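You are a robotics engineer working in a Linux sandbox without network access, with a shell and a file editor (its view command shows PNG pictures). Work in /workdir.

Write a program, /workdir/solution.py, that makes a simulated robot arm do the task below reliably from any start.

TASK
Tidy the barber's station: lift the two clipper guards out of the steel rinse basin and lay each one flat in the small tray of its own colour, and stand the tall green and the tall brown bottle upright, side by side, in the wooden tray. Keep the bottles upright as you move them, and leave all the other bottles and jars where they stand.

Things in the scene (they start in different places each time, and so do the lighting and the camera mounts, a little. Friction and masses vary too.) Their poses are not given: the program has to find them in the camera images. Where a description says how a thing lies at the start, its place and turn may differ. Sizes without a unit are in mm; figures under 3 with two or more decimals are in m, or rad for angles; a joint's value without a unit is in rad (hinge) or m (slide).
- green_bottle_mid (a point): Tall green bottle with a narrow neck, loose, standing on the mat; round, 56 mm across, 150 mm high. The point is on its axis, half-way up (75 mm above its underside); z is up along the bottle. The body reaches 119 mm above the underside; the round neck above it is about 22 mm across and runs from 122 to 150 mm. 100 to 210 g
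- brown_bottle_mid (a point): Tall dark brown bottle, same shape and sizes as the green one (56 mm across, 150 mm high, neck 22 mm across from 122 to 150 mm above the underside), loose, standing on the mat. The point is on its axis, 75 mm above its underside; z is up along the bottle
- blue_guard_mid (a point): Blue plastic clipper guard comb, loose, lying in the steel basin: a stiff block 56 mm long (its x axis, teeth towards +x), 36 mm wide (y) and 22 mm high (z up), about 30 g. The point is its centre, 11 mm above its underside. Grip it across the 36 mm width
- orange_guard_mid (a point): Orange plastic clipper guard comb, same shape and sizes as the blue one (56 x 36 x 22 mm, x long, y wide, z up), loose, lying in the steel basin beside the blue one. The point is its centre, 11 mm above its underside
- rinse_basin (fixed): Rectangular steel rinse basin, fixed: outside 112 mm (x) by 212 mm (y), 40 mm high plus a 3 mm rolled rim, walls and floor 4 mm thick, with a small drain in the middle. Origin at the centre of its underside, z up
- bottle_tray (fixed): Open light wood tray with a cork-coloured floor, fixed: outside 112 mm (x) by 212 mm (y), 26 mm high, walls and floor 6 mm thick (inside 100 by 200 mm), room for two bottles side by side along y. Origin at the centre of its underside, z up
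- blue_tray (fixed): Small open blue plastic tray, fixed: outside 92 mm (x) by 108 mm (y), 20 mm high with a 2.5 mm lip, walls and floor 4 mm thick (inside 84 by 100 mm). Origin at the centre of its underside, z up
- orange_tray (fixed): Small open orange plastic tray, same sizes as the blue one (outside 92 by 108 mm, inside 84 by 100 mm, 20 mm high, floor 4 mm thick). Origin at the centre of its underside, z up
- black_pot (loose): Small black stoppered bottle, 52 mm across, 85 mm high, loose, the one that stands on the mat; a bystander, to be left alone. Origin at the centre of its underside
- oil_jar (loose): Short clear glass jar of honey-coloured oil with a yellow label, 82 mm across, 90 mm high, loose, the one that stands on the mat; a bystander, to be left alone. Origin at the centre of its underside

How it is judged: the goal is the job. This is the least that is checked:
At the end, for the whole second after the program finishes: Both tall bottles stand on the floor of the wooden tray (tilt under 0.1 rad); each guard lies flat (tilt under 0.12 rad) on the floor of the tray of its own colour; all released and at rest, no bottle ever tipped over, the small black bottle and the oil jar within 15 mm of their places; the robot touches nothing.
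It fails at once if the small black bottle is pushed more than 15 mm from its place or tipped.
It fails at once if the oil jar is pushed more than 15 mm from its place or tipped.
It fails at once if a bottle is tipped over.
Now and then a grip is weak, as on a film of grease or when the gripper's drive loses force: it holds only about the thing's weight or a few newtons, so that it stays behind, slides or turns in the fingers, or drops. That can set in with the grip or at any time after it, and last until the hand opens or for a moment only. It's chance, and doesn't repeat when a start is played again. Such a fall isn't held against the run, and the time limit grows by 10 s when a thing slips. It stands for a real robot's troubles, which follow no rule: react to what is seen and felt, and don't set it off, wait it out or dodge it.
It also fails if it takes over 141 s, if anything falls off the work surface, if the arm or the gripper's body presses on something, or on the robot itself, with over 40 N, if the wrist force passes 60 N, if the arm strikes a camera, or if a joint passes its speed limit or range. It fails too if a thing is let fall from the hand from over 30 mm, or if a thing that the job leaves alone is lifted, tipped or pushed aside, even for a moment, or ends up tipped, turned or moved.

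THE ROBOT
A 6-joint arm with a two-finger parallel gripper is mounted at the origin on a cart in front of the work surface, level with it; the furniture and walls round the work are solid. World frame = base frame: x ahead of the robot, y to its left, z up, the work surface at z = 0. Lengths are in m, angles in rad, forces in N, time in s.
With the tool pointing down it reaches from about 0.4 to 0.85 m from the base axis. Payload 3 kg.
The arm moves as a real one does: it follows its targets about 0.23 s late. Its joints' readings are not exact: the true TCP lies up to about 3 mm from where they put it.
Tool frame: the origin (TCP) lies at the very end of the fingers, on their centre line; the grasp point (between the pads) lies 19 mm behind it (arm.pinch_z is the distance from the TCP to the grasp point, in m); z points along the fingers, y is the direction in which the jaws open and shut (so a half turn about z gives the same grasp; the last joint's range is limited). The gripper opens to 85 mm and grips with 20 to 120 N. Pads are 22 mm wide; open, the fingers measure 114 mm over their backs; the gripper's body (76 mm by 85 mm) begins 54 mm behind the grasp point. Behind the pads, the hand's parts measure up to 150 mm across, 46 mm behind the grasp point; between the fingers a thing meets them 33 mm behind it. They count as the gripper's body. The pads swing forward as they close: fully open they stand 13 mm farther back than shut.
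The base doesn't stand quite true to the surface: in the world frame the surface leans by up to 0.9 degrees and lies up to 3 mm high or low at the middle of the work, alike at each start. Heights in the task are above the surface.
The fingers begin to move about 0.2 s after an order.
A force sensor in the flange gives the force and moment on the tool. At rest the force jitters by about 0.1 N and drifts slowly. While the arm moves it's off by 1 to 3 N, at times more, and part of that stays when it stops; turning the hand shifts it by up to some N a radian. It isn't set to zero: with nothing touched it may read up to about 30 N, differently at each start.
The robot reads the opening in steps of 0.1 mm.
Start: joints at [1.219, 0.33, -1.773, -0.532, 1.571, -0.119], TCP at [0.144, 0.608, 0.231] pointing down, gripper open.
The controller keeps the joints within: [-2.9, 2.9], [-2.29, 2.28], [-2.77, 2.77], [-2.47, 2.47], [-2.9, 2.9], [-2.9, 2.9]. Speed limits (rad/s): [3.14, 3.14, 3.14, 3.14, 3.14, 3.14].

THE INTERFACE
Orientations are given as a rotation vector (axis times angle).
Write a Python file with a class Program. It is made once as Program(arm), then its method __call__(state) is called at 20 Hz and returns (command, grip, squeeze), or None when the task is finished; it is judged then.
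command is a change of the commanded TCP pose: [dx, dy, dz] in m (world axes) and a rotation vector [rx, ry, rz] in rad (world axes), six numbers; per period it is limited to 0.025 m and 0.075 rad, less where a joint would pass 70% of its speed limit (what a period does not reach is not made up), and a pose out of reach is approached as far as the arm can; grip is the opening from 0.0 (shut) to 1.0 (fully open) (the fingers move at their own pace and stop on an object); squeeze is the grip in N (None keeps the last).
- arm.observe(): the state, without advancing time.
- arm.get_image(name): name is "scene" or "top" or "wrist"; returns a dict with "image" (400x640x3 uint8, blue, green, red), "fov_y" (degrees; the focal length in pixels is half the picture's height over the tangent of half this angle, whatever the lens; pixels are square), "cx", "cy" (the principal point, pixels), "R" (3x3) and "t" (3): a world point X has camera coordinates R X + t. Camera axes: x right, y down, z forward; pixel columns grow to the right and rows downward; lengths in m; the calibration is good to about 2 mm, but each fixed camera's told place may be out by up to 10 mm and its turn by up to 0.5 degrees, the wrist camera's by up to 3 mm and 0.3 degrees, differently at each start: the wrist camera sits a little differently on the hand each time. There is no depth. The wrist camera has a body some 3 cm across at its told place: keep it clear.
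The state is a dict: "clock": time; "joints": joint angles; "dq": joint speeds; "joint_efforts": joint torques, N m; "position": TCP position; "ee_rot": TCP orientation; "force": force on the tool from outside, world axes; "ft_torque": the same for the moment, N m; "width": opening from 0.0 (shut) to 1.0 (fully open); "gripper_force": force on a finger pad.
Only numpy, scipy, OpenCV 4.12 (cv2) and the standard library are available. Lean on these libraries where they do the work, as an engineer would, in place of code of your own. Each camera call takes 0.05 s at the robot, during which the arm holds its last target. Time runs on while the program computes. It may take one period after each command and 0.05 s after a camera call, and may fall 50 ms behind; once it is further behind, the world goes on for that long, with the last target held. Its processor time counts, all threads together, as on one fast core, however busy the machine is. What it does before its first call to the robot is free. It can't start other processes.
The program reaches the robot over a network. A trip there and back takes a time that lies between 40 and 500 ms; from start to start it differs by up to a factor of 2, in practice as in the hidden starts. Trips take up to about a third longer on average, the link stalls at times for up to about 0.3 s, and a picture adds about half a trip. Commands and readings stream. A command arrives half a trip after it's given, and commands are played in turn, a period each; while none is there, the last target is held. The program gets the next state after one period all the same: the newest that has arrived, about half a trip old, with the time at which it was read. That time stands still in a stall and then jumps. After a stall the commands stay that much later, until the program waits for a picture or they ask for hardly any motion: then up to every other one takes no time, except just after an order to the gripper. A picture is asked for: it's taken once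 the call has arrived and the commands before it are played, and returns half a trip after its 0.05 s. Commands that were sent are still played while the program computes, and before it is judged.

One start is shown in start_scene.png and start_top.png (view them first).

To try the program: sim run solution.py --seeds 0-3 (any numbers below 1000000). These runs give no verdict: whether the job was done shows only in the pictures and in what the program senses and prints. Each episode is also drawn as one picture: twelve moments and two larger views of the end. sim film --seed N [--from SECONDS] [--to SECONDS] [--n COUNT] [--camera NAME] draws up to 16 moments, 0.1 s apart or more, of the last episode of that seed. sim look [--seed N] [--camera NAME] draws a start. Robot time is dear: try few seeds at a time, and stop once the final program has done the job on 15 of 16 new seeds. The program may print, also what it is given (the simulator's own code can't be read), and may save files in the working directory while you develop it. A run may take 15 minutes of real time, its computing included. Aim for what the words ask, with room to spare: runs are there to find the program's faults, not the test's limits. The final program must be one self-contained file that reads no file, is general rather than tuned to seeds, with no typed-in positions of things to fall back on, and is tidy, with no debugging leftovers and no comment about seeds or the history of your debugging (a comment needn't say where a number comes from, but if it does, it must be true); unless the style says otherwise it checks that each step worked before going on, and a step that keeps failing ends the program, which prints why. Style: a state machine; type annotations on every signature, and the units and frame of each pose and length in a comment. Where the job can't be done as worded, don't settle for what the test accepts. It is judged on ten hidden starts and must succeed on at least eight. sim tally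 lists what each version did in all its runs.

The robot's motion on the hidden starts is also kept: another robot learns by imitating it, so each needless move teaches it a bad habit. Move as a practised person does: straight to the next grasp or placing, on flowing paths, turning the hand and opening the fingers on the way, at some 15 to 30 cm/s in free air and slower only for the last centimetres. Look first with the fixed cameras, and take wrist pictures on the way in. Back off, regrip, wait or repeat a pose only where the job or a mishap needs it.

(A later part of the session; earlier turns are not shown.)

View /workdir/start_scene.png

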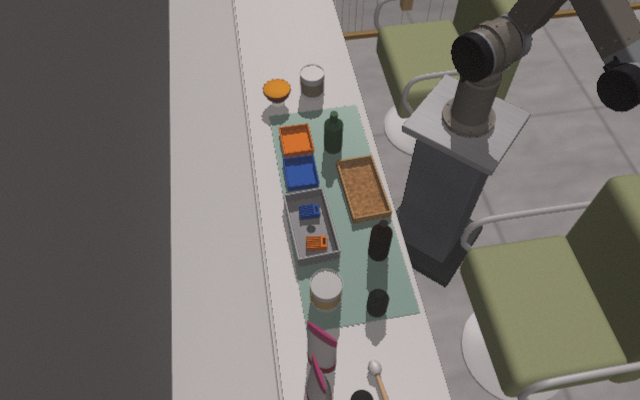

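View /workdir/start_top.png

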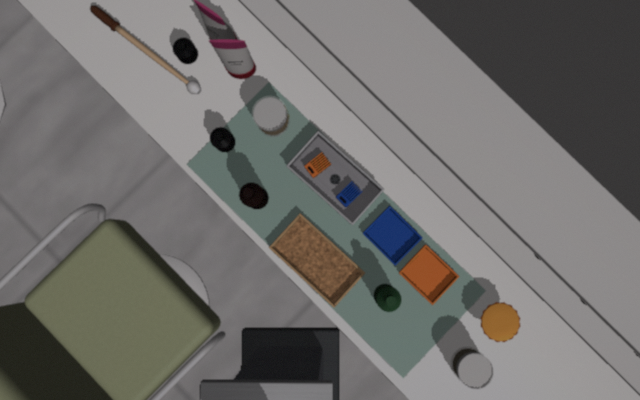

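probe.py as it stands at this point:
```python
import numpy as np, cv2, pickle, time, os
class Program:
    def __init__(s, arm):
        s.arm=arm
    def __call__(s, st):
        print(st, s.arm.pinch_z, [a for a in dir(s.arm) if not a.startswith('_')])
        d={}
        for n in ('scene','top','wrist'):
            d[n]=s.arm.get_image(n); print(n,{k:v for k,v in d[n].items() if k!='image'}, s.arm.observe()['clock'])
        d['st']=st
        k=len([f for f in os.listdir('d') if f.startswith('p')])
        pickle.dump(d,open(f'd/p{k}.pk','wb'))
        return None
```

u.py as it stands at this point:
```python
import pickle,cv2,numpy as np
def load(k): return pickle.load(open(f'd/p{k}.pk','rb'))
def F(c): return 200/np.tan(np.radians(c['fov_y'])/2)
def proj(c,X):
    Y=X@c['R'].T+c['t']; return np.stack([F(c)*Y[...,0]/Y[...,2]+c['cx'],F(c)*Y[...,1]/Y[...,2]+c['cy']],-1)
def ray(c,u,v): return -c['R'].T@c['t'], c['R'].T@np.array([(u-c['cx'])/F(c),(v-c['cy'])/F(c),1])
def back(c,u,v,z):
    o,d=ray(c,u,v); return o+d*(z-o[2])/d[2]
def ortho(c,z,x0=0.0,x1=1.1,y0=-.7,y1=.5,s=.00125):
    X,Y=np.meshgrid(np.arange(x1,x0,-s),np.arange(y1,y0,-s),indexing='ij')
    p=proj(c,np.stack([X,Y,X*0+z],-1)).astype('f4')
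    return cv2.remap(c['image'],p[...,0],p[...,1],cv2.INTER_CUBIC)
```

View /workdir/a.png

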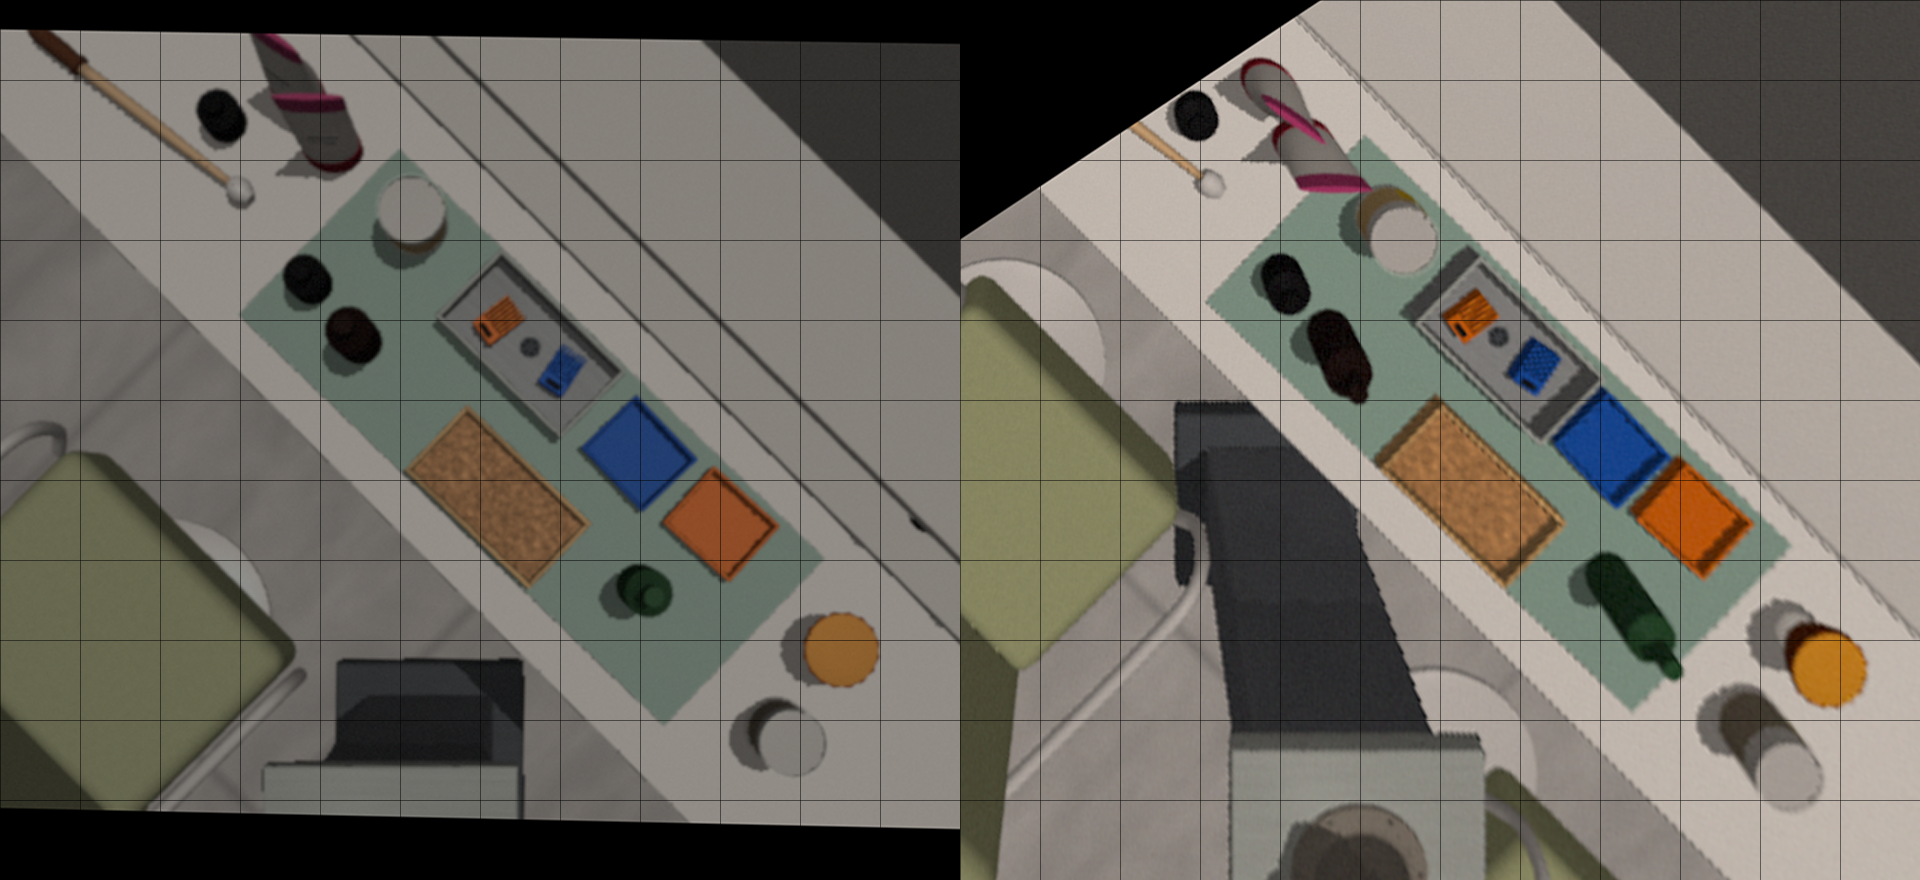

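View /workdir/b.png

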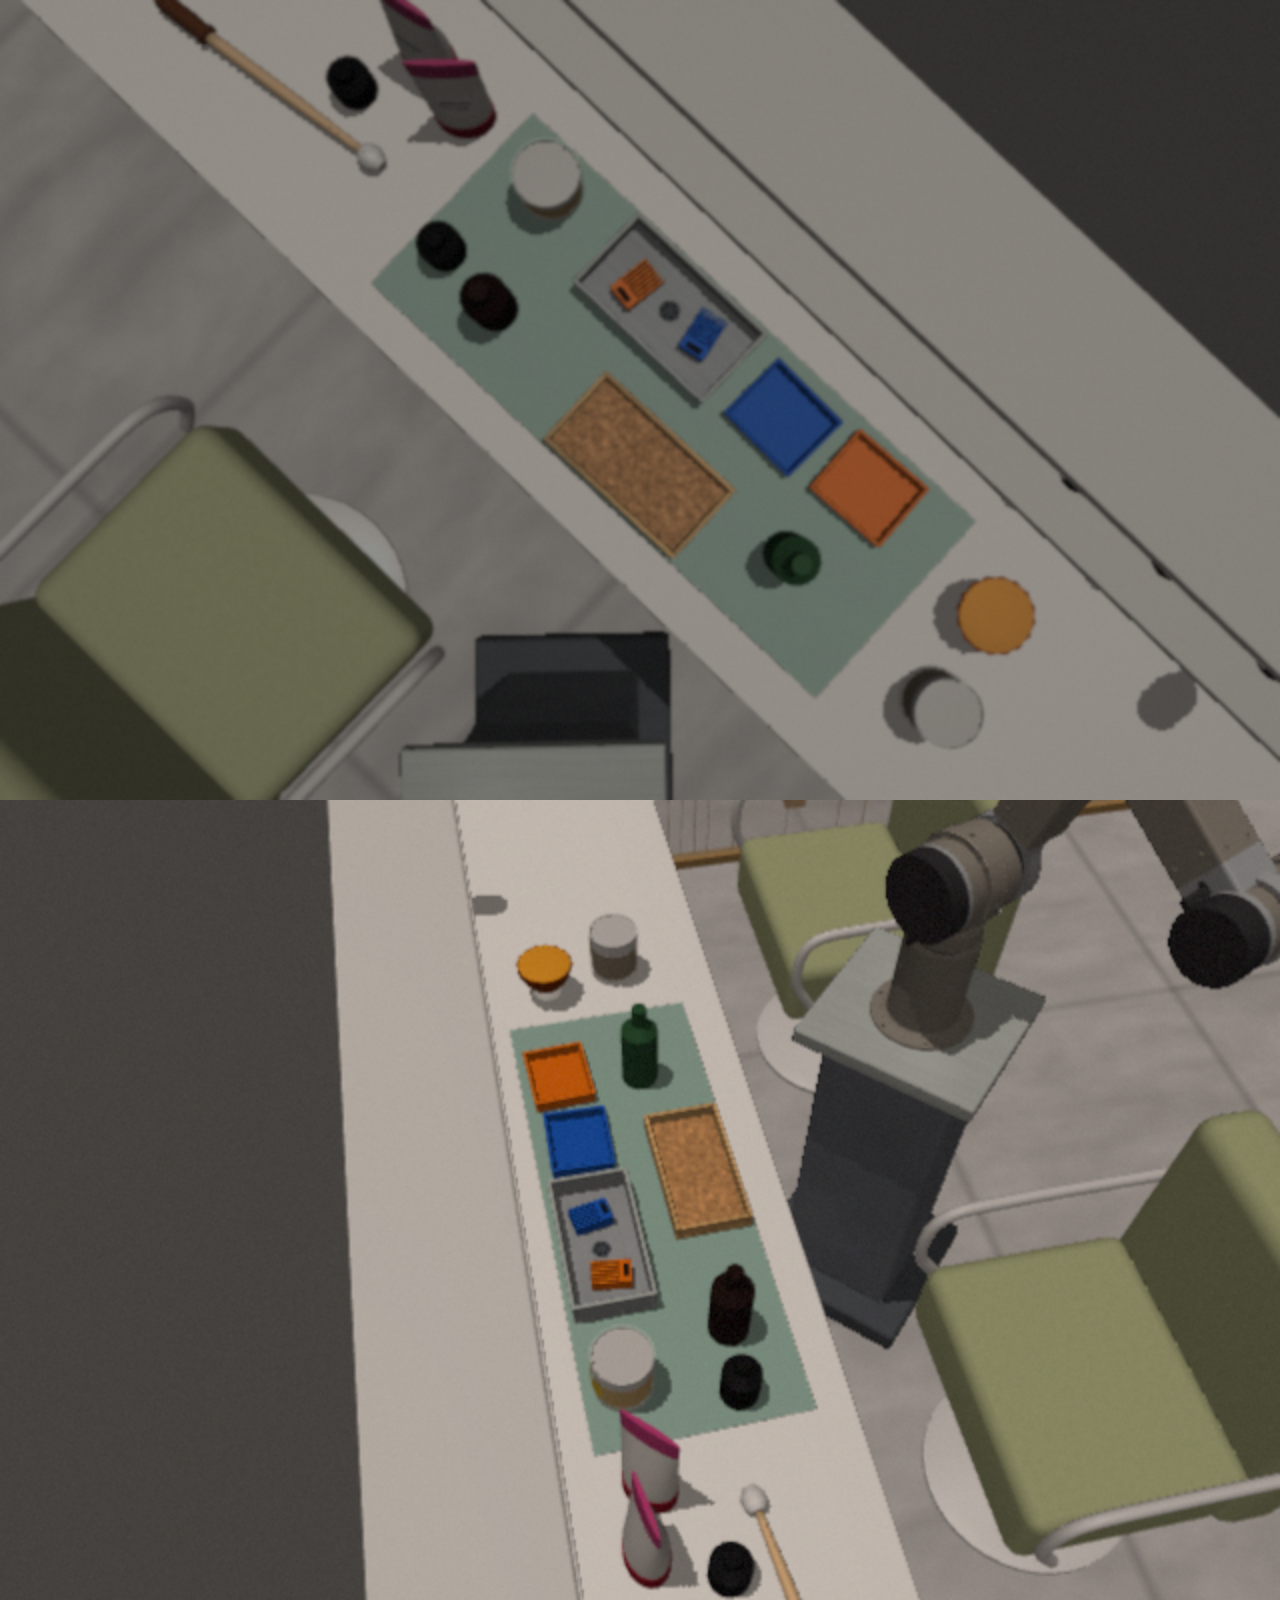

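```bash
cd /workdir; sed -i '/print(st/d; s/; print(n,.*$//' probe.py; for s in 4 5 6 7 8 9 10 11 12 13 14 15; do sim run probe.py --seeds $s >/dev/null; done; python3 -c "
from u import *
def o2(c,z):
    S,N=np.meshgrid(np.arange(.78,-.18,-.002),np.arange(.74,.3,-.002))
    X=(S+N)/2**.5;Y=(S-N)/2**.5
    p=proj(c,np.stack([X,Y,X*0+z],-1)).astype('f4')
    return cv2.remap(c['image'],p[...,0],p[...,1],cv2.INTER_CUBIC)
r=[np.hstack([o2(load(k)[n],0) for k in (j,j+1) for n in ('top','scene')]) for j in range(0,16,2)]
cv2.imwrite('a.png',np.vstack(r))
"
```

View /workdir/a.png

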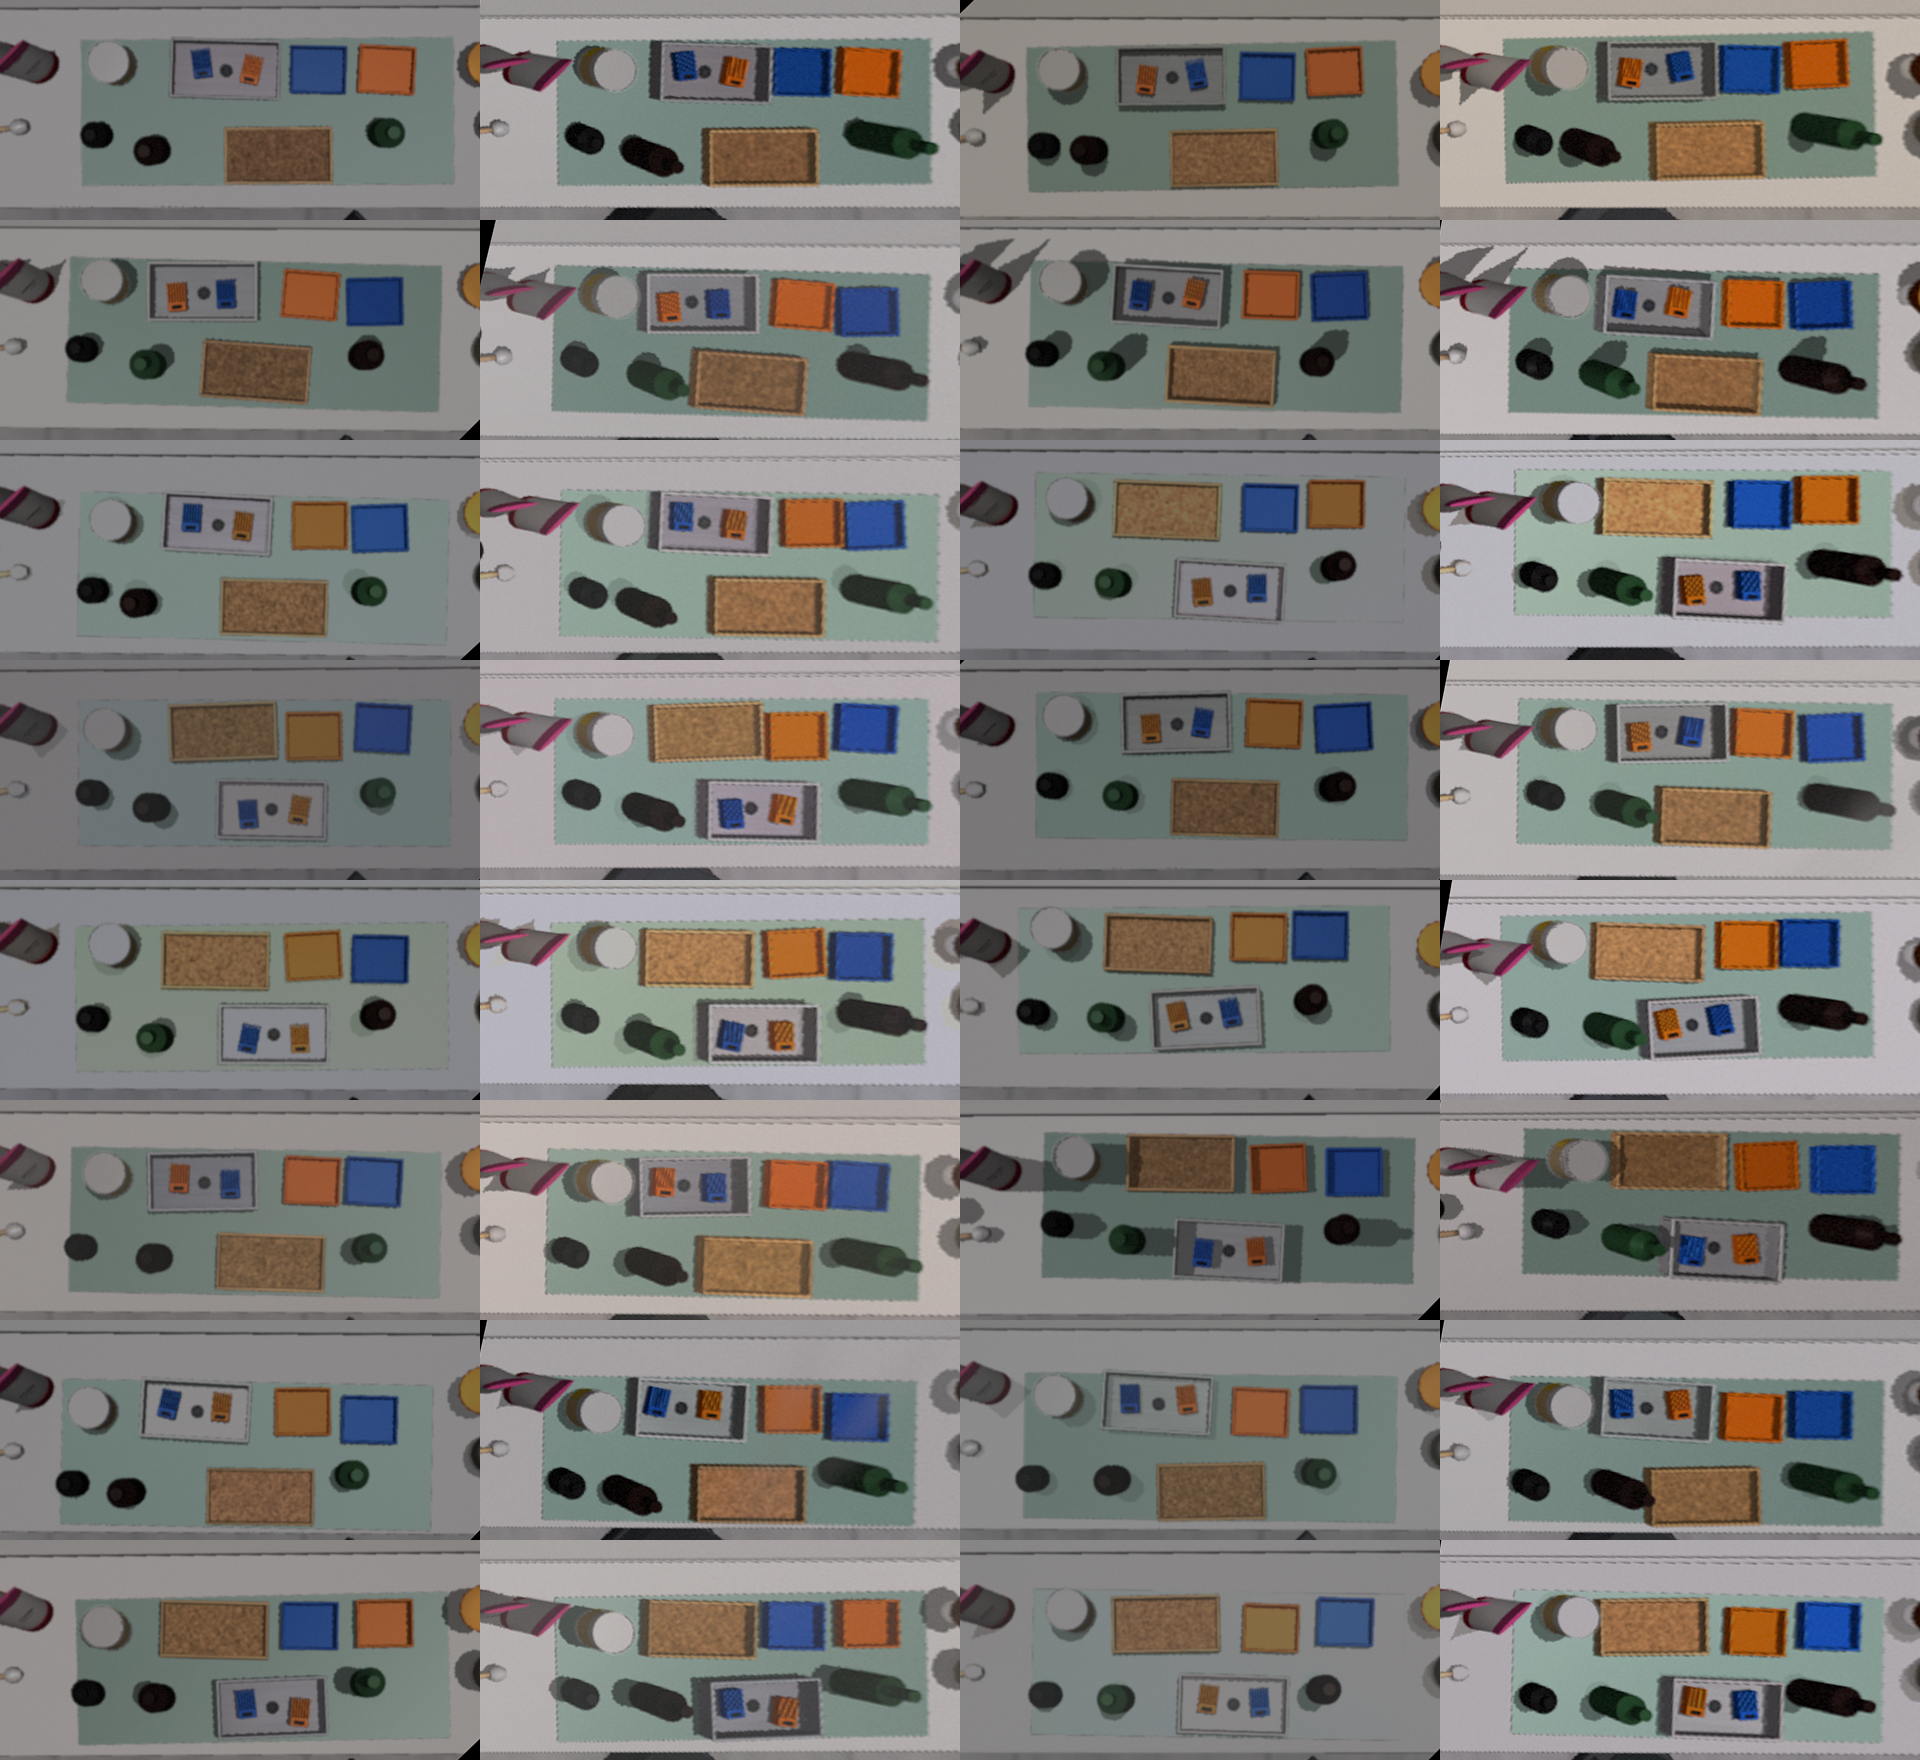

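```bash
cd /workdir; cat > vis.py <<'E'
"""Tidy the barber's station: guards into their trays, tall bottles into the wooden tray.

Units are m, rad, N and s. Poses are in the world (= base) frame unless a comment
says "tool frame", "own frame" (origin at the centre of a thing's underside, z up)
or "px" (picture columns and rows).
"""
from __future__ import annotations

from dataclasses import dataclass, field, replace
from enum import Enum, auto
from typing import Any, Callable

import cv2
import numpy as np
from scipy.optimize import least_squares
from scipy.spatial.transform import Rotation, Slerp

Array = np.ndarray
cv2.setNumThreads(1)


class StepFailed(Exception):
    """A step cannot be completed; the message says why."""


def heading(yaw: float) -> Array:
    """Horizontal unit vector (world frame) at the angle yaw (rad) from the x axis."""
    return np.array([np.cos(yaw), np.sin(yaw), 0.0])


def wrap(angle: float, period: float = 2 * np.pi) -> float:
    """The angle (rad) brought within half a period of zero."""
    return (angle + period / 2) % period - period / 2


# ------------------------------------------------------------------ things

def box_points(length: float, width: float, z0: float, z1: float) -> Array:
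    """Corners (m, own frame) of a box between the heights z0 and z1."""
    return np.array([[x * length / 2, y * width / 2, z]
                     for z in (z0, z1) for x, y in ((1, 1), (-1, 1), (-1, -1), (1, -1))])


def round_points(diameter: float, z0: float, z1: float) -> Array:
    """Rim points (m, own frame) of an upright cylinder between the heights z0 and z1."""
    angles = np.linspace(0, 2 * np.pi, 36, endpoint=False)
    return np.array([[diameter / 2 * np.cos(a), diameter / 2 * np.sin(a), z]
                     for z in (z0, z1) for a in angles])


@dataclass(frozen=True, eq=False)
class Shape:
    size: tuple[float, float, float]  # m, along x, y, z of the own frame
    parts: tuple[Array, ...]          # convex parts as points, m, own frame
    is_round: bool = False
    floor: float = 0.0                # m, a tray's floor above its underside


GUARD = Shape((0.056, 0.036, 0.022), (box_points(0.056, 0.036, 0, 0.022),))
SMALL_TRAY = Shape((0.095, 0.111, 0.022), (box_points(0.095, 0.111, 0.003, 0.021),), floor=0.004)
WOOD_TRAY = Shape((0.112, 0.212, 0.026), (box_points(0.112, 0.212, 0, 0.026),), floor=0.006)
BASIN = Shape((0.116, 0.216, 0.043), (box_points(0.112, 0.212, 0.042, 0.042),), floor=0.004)
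BOTTLE = Shape((0.056, 0.056, 0.150),
               (round_points(0.056, 0, 0.119), round_points(0.022, 0.122, 0.150)), True)
POT = Shape((0.052, 0.052, 0.085),
            (round_points(0.052, 0, 0.065), round_points(0.024, 0.065, 0.085)), True)
JAR = Shape((0.082, 0.082, 0.090), (round_points(0.082, 0.090, 0.090),), True)


@dataclass(eq=False)
class Thing:
    name: str
    shape: Shape
    colour: str      # key of COLOUR_CUES
    position: Array  # m, world frame, centre of the underside
    yaw: float = 0.0  # rad, own x axis from world x

    def to_world(self, points: Array) -> Array:
        """Points (m) from the own frame to the world frame."""
        c, s = np.cos(self.yaw), np.sin(self.yaw)
        return points @ np.array([[c, s, 0], [-s, c, 0], [0, 0, 1]]) + self.position

    def to_own(self, points: Array) -> Array:
        """Points (m) from the world frame to the own frame."""
        c, s = np.cos(self.yaw), np.sin(self.yaw)
        return (points - self.position) @ np.array([[c, -s, 0], [s, c, 0], [0, 0, 1]])

    def distance(self, points: Array) -> Array:
        """Horizontal distance (m, negative inside) of world points from the footprint."""
        own = self.to_own(points)[..., :2]
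        if self.shape.is_round:
            return np.linalg.norm(own, axis=-1) - self.shape.size[0] / 2
        beyond = np.abs(own) - np.array(self.shape.size[:2]) / 2
        return np.linalg.norm(np.maximum(beyond, 0), axis=-1) + np.minimum(beyond.max(axis=-1), 0)


# ------------------------------------------------------------------ vision

# Each cue maps the blue, green and red levels to a value that is high on things of that colour.
COLOUR_CUES: dict[str, Callable[[Array, Array, Array], Array]] = {
    "blue": lambda b, g, r: (b - np.maximum(g, r)) / (b + g + 20),
    "warm": lambda b, g, r: np.maximum(np.minimum(r - b, 3 * (r - g)), 0) / (r + b + 40),
    "dark": lambda b, g, r: -0.25 * np.log(np.maximum(r, b) + 15),
    "pale": lambda b, g, r: 0.25 * np.log(np.minimum(r, b) + 15) + (r - g) / (r + g + 20),
}


class Picture:
    """A camera picture with its calibration."""

    def __init__(self, shot: dict[str, Any]) -> None:
        self.image: Array = shot["image"]
        self.rotation: Array = np.asarray(shot["R"])  # world frame to camera frame
        self.origin: Array = -self.rotation.T @ shot["t"]  # m, world frame
        self.focal: float = self.image.shape[0] / 2 / np.tan(np.radians(shot["fov_y"]) / 2)  # px
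        self.centre: Array = np.array([shot["cx"], shot["cy"]])  # px
        self.cues: dict[str, Array] = {}

    def cue(self, colour: str) -> Array:
        if colour not in self.cues:
            smooth = cv2.GaussianBlur(self.image.astype(np.float32), (3, 3), 0.7)
            self.cues[colour] = COLOUR_CUES[colour](*cv2.split(smooth))
        return self.cues[colour]

    def project(self, points: Array) -> Array:
        """World points (m) to px."""
        seen = (points - self.origin) @ self.rotation.T
        return self.focal * seen[..., :2] / np.maximum(seen[..., 2:], 1e-3) + self.centre

    def contains(self, pixels: Array, border: float = 0.0) -> Array:
        """Which of the pixels lie further than border (px) inside the picture."""
        size = np.array(self.image.shape[1::-1])
        return np.all((pixels >= border) & (pixels <= size - 1 - border), axis=-1)

    def sample(self, colour: str, pixels: Array) -> Array:
        """A cue's values at an (m, n, 2) array of px."""
        return cv2.remap(self.cue(colour), pixels.astype(np.float32), None, cv2.INTER_LINEAR,
                         borderMode=cv2.BORDER_REPLICATE)

    def plan_view(self, colour: str, centre: Array, yaw: float, cells: int, step: float) -> Array:
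        """A cue on a level square grid round centre (m, world frame), step (m) a cell.

        Columns run along the heading yaw (rad), rows to the left of it.
        """
        along, left = heading(yaw) * step, heading(yaw + np.pi / 2) * step
        corner = centre - (cells // 2) * (along + left) - self.origin
        lens = np.array([[self.focal, 0, self.centre[0]], [0, self.focal, self.centre[1]], [0, 0, 1]])
        homography = lens @ self.rotation @ np.column_stack([along, left, corner])
        return cv2.warpPerspective(self.cue(colour), homography, (cells, cells),
                                   flags=cv2.INTER_LINEAR | cv2.WARP_INVERSE_MAP,
                                   borderMode=cv2.BORDER_REPLICATE)


def grid_points(centre: Array, yaw: float, cells: int, step: float) -> Array:
    """World points (m) of the cells of Picture.plan_view."""
    ticks = (np.arange(cells) - cells // 2) * step
    return centre + ticks[None, :, None] * heading(yaw) + ticks[:, None, None] * heading(yaw + np.pi / 2)


def find_rectangle(picture: Picture, thing: Thing, radius: float, yaws: Array, step: float,
                   ceiling: float = np.inf) -> tuple[Thing, float]:
    """The place within radius (m) and the yaw where the thing stands out most, and by how much.

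    The cue is clipped at ceiling, so that a more vivid neighbour does not outshine the thing.
    """
    length, width, height = thing.shape.size
    lift = np.array([0, 0, 0.7 * height])
    inner = tuple(2 * round(side / step / 2 - 0.5) + 1 for side in (length, width))  # cells
    outer = (inner[0] + 6, inner[1] + 6)
    share = inner[0] * inner[1] / (outer[0] * outer[1])
    border = max(outer) // 2
    cells = 2 * (round(radius / step) + border) + 1
    best, best_score = thing, -np.inf
    for yaw in yaws:
        view = np.minimum(picture.plan_view(thing.colour, thing.position + lift, yaw, cells, step), ceiling)
        score = (cv2.blur(view, inner) - cv2.blur(view, outer))[border:-border, border:-border]
        _, peak, _, cell = cv2.minMaxLoc(score)
        if peak / (1 - share) > best_score:
            along, left = (np.array(cell) + border - cells // 2) * step
            position = thing.position + along * heading(yaw) + left * heading(yaw + np.pi / 2)
            best, best_score = replace(thing, position=position, yaw=float(yaw)), peak / (1 - share)
    return best, best_score


def outline(picture: Picture, thing: Thing, count: int = 72) -> tuple[Array, Array]:
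    """Points on the thing's silhouette (m, own frame) and their outward normals (px)."""
    hulls = []
    for part in thing.shape.parts:
        pixels = picture.project(thing.to_world(part))
        order = cv2.convexHull(pixels.astype(np.float32), returnPoints=False)[:, 0]
        hulls.append((part[order], pixels[order]))
    lengths = [np.linalg.norm(np.roll(px, -1, axis=0) - px, axis=1) for _, px in hulls]
    spacing = lengths[0].sum() / count
    points, normals = [], []
    for (corners, pixels), sides in zip(hulls, lengths):
        starts = np.concatenate([[0], np.cumsum(sides)])
        stations = np.arange(spacing / 2, starts[-1], spacing)
        this = np.searchsorted(starts, stations, side="right") - 1
        following = (this + 1) % len(corners)
        fraction = ((stations - starts[this]) / sides[this])[:, None]
        side = pixels[following] - pixels[this]
        spots = pixels[this] + fraction * side
        free = np.ones(len(spots), bool)
        for _, other in hulls:
            if other is not pixels:
                edges, gaps = np.roll(other, -1, axis=0) - other, spots[:, None] - other
                free &= (edges[:, 0] * gaps[..., 1] - edges[:, 1] * gaps[..., 0]).min(axis=1) < 0
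        points.append((corners[this] + fraction * (corners[following] - corners[this]))[free])
        normals.append((np.column_stack([side[:, 1], -side[:, 0]]) / sides[this, None])[free])
    return np.vstack(points), np.vstack(normals)


def match_outline(picture: Picture, thing: Thing, radius: float, step: float) -> tuple[Thing, float]:
    """The place within radius (m) where the cue drops most across the silhouette, and that drop."""
    points, normals = outline(picture, thing, 40)
    cells = 2 * round(radius / step) + 1
    places = grid_points(thing.position, 0.0, cells, step).reshape(-1, 3)
    middle = np.array([0, 0, points[:, 2].mean()])
    shifts = picture.project(places + middle) - picture.project(thing.position + middle)
    pixels = picture.project(thing.to_world(points)) + shifts[:, None]
    across = normals * max(1.5, step * picture.focal / np.linalg.norm(thing.position - picture.origin))
    drop = picture.sample(thing.colour, pixels - across) - picture.sample(thing.colour, pixels + across)
    score = (np.sign(drop) * np.sqrt(np.abs(drop))).mean(axis=1)
    best = int(score.argmax())
    return replace(thing, position=places[best]), float(score[best] * abs(score[best]))
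E
cat > t1.py <<'E'
from vis import *
import u,time
def survey(top,scene):
    mid=top.origin - top.rotation[2]*top.origin[2]/top.rotation[2,2]
    A=np.radians(np.arange(0,180,6)); out=[]
    w,s=find_rectangle(top,Thing('wood',WOOD_TRAY,'warm',mid),.45,A,.006,.22); out.append((w,s))
    near=w.yaw+np.radians(np.arange(-12,13,3))
    b,s=find_rectangle(top,Thing('bt',SMALL_TRAY,'blue',w.position),.45,near,.004); out.append((b,s))
    o,s=find_rectangle(top,Thing('ot',SMALL_TRAY,'warm',b.position),.2,near,.004); out.append((o,s))
    g,s=find_rectangle(top,Thing('bg',GUARD,'blue',w.position),.3,A[::3],.004); out.append((g,s))
    g,s=find_rectangle(top,Thing('og',GUARD,'warm',g.position),.14,A[::3],.004); out.append((g,s))
    return out
def draw(im,p,t,k=1,col=(0,0,255)):
    pts,n=outline(p,t)
    for q in p.project(t.to_world(pts)): cv2.circle(im,tuple(np.round((q+.5)*k-.5).astype(int)),1,col,-1)
if __name__=='__main__':
  ims=[]
  for k in range(16):
    d=u.load(k); top,sc=Picture(d['top']),Picture(d['scene']); t0=time.process_time()
    r=survey(top,sc); print(k,round(time.process_time()-t0,3),[(t.name,round(s,2)) for t,s in r])
    im=top.image.copy()
    for t,s in r: draw(im,top,t)
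    ims.append(im[40:400,160:560])
  cv2.imwrite('a.png',np.vstack([np.hstack(ims[i:i+4]) for i in range(0,16,4)]))
E
python3 t1.py
```

View /workdir/a.png

```text
0 0.109 [('wood', 0.2), ('bt', 0.27), ('ot', 0.37), ('bg', 0.22), ('og', 0.22)]
1 0.073 [('wood', 0.19), ('bt', 0.29), ('ot', 0.4), ('bg', 0.23), ('og', 0.23)]
2 0.072 [('wood', 0.2), ('bt', 0.32), ('ot', 0.4), ('bg', 0.26), ('og', 0.23)]
3 0.069 [('wood', 0.2), ('bt', 0.31), ('ot', 0.4), ('bg', 0.24), ('og', 0.36)]
4 0.067 [('wood', 0.2), ('bt', 0.3), ('ot', 0.36), ('bg', 0.26), ('og', 0.19)]
5 0.074 [('wood', 0.2), ('bt', 0.25), ('ot', 0.34), ('bg', 0.2), ('og', 0.19)]
6 0.065 [('wood', 0.18), ('bt', 0.21), ('ot', 0.28), ('bg', 0.18), ('og', 0.25)]
7 0.066 [('wood', 0.21), ('bt', 0.27), ('ot', 0.35), ('bg', 0.24), ('og', 0.33)]
8 0.068 [('wood', 0.2), ('bt', 0.26), ('ot', 0.35), ('bg', 0.23), ('og', 0.28)]
9 0.074 [('wood', 0.2), ('bt', 0.28), ('ot', 0.32), ('bg', 0.23), ('og', 0.31)]
10 0.069 [('wood', 0.2), ('bt', 0.26), ('ot', 0.35), ('bg', 0.22), ('og', 0.19)]
11 0.078 [('wood', 0.2), ('bt', 0.28), ('ot', 0.4), ('bg', 0.29), ('og', 0.3)]
12 0.072 [('wood', 0.2), ('bt', 0.25), ('ot', 0.35), ('bg', 0.22), ('og', 0.33)]
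13 0.07 [('wood', 0.19), ('bt', 0.22), ('ot', 0.33), ('bg', 0.18), ('og', 0.29)]
14 0.065 [('wood', 0.2), ('bt', 0.24), ('ot', 0.37), ('bg', 0.21), ('og', 0.35)]
15 0.073 [('wood', 0.2), ('bt', 0.14), ('ot', 0.24), ('bg', 0.16), ('og', 0.22)]
```

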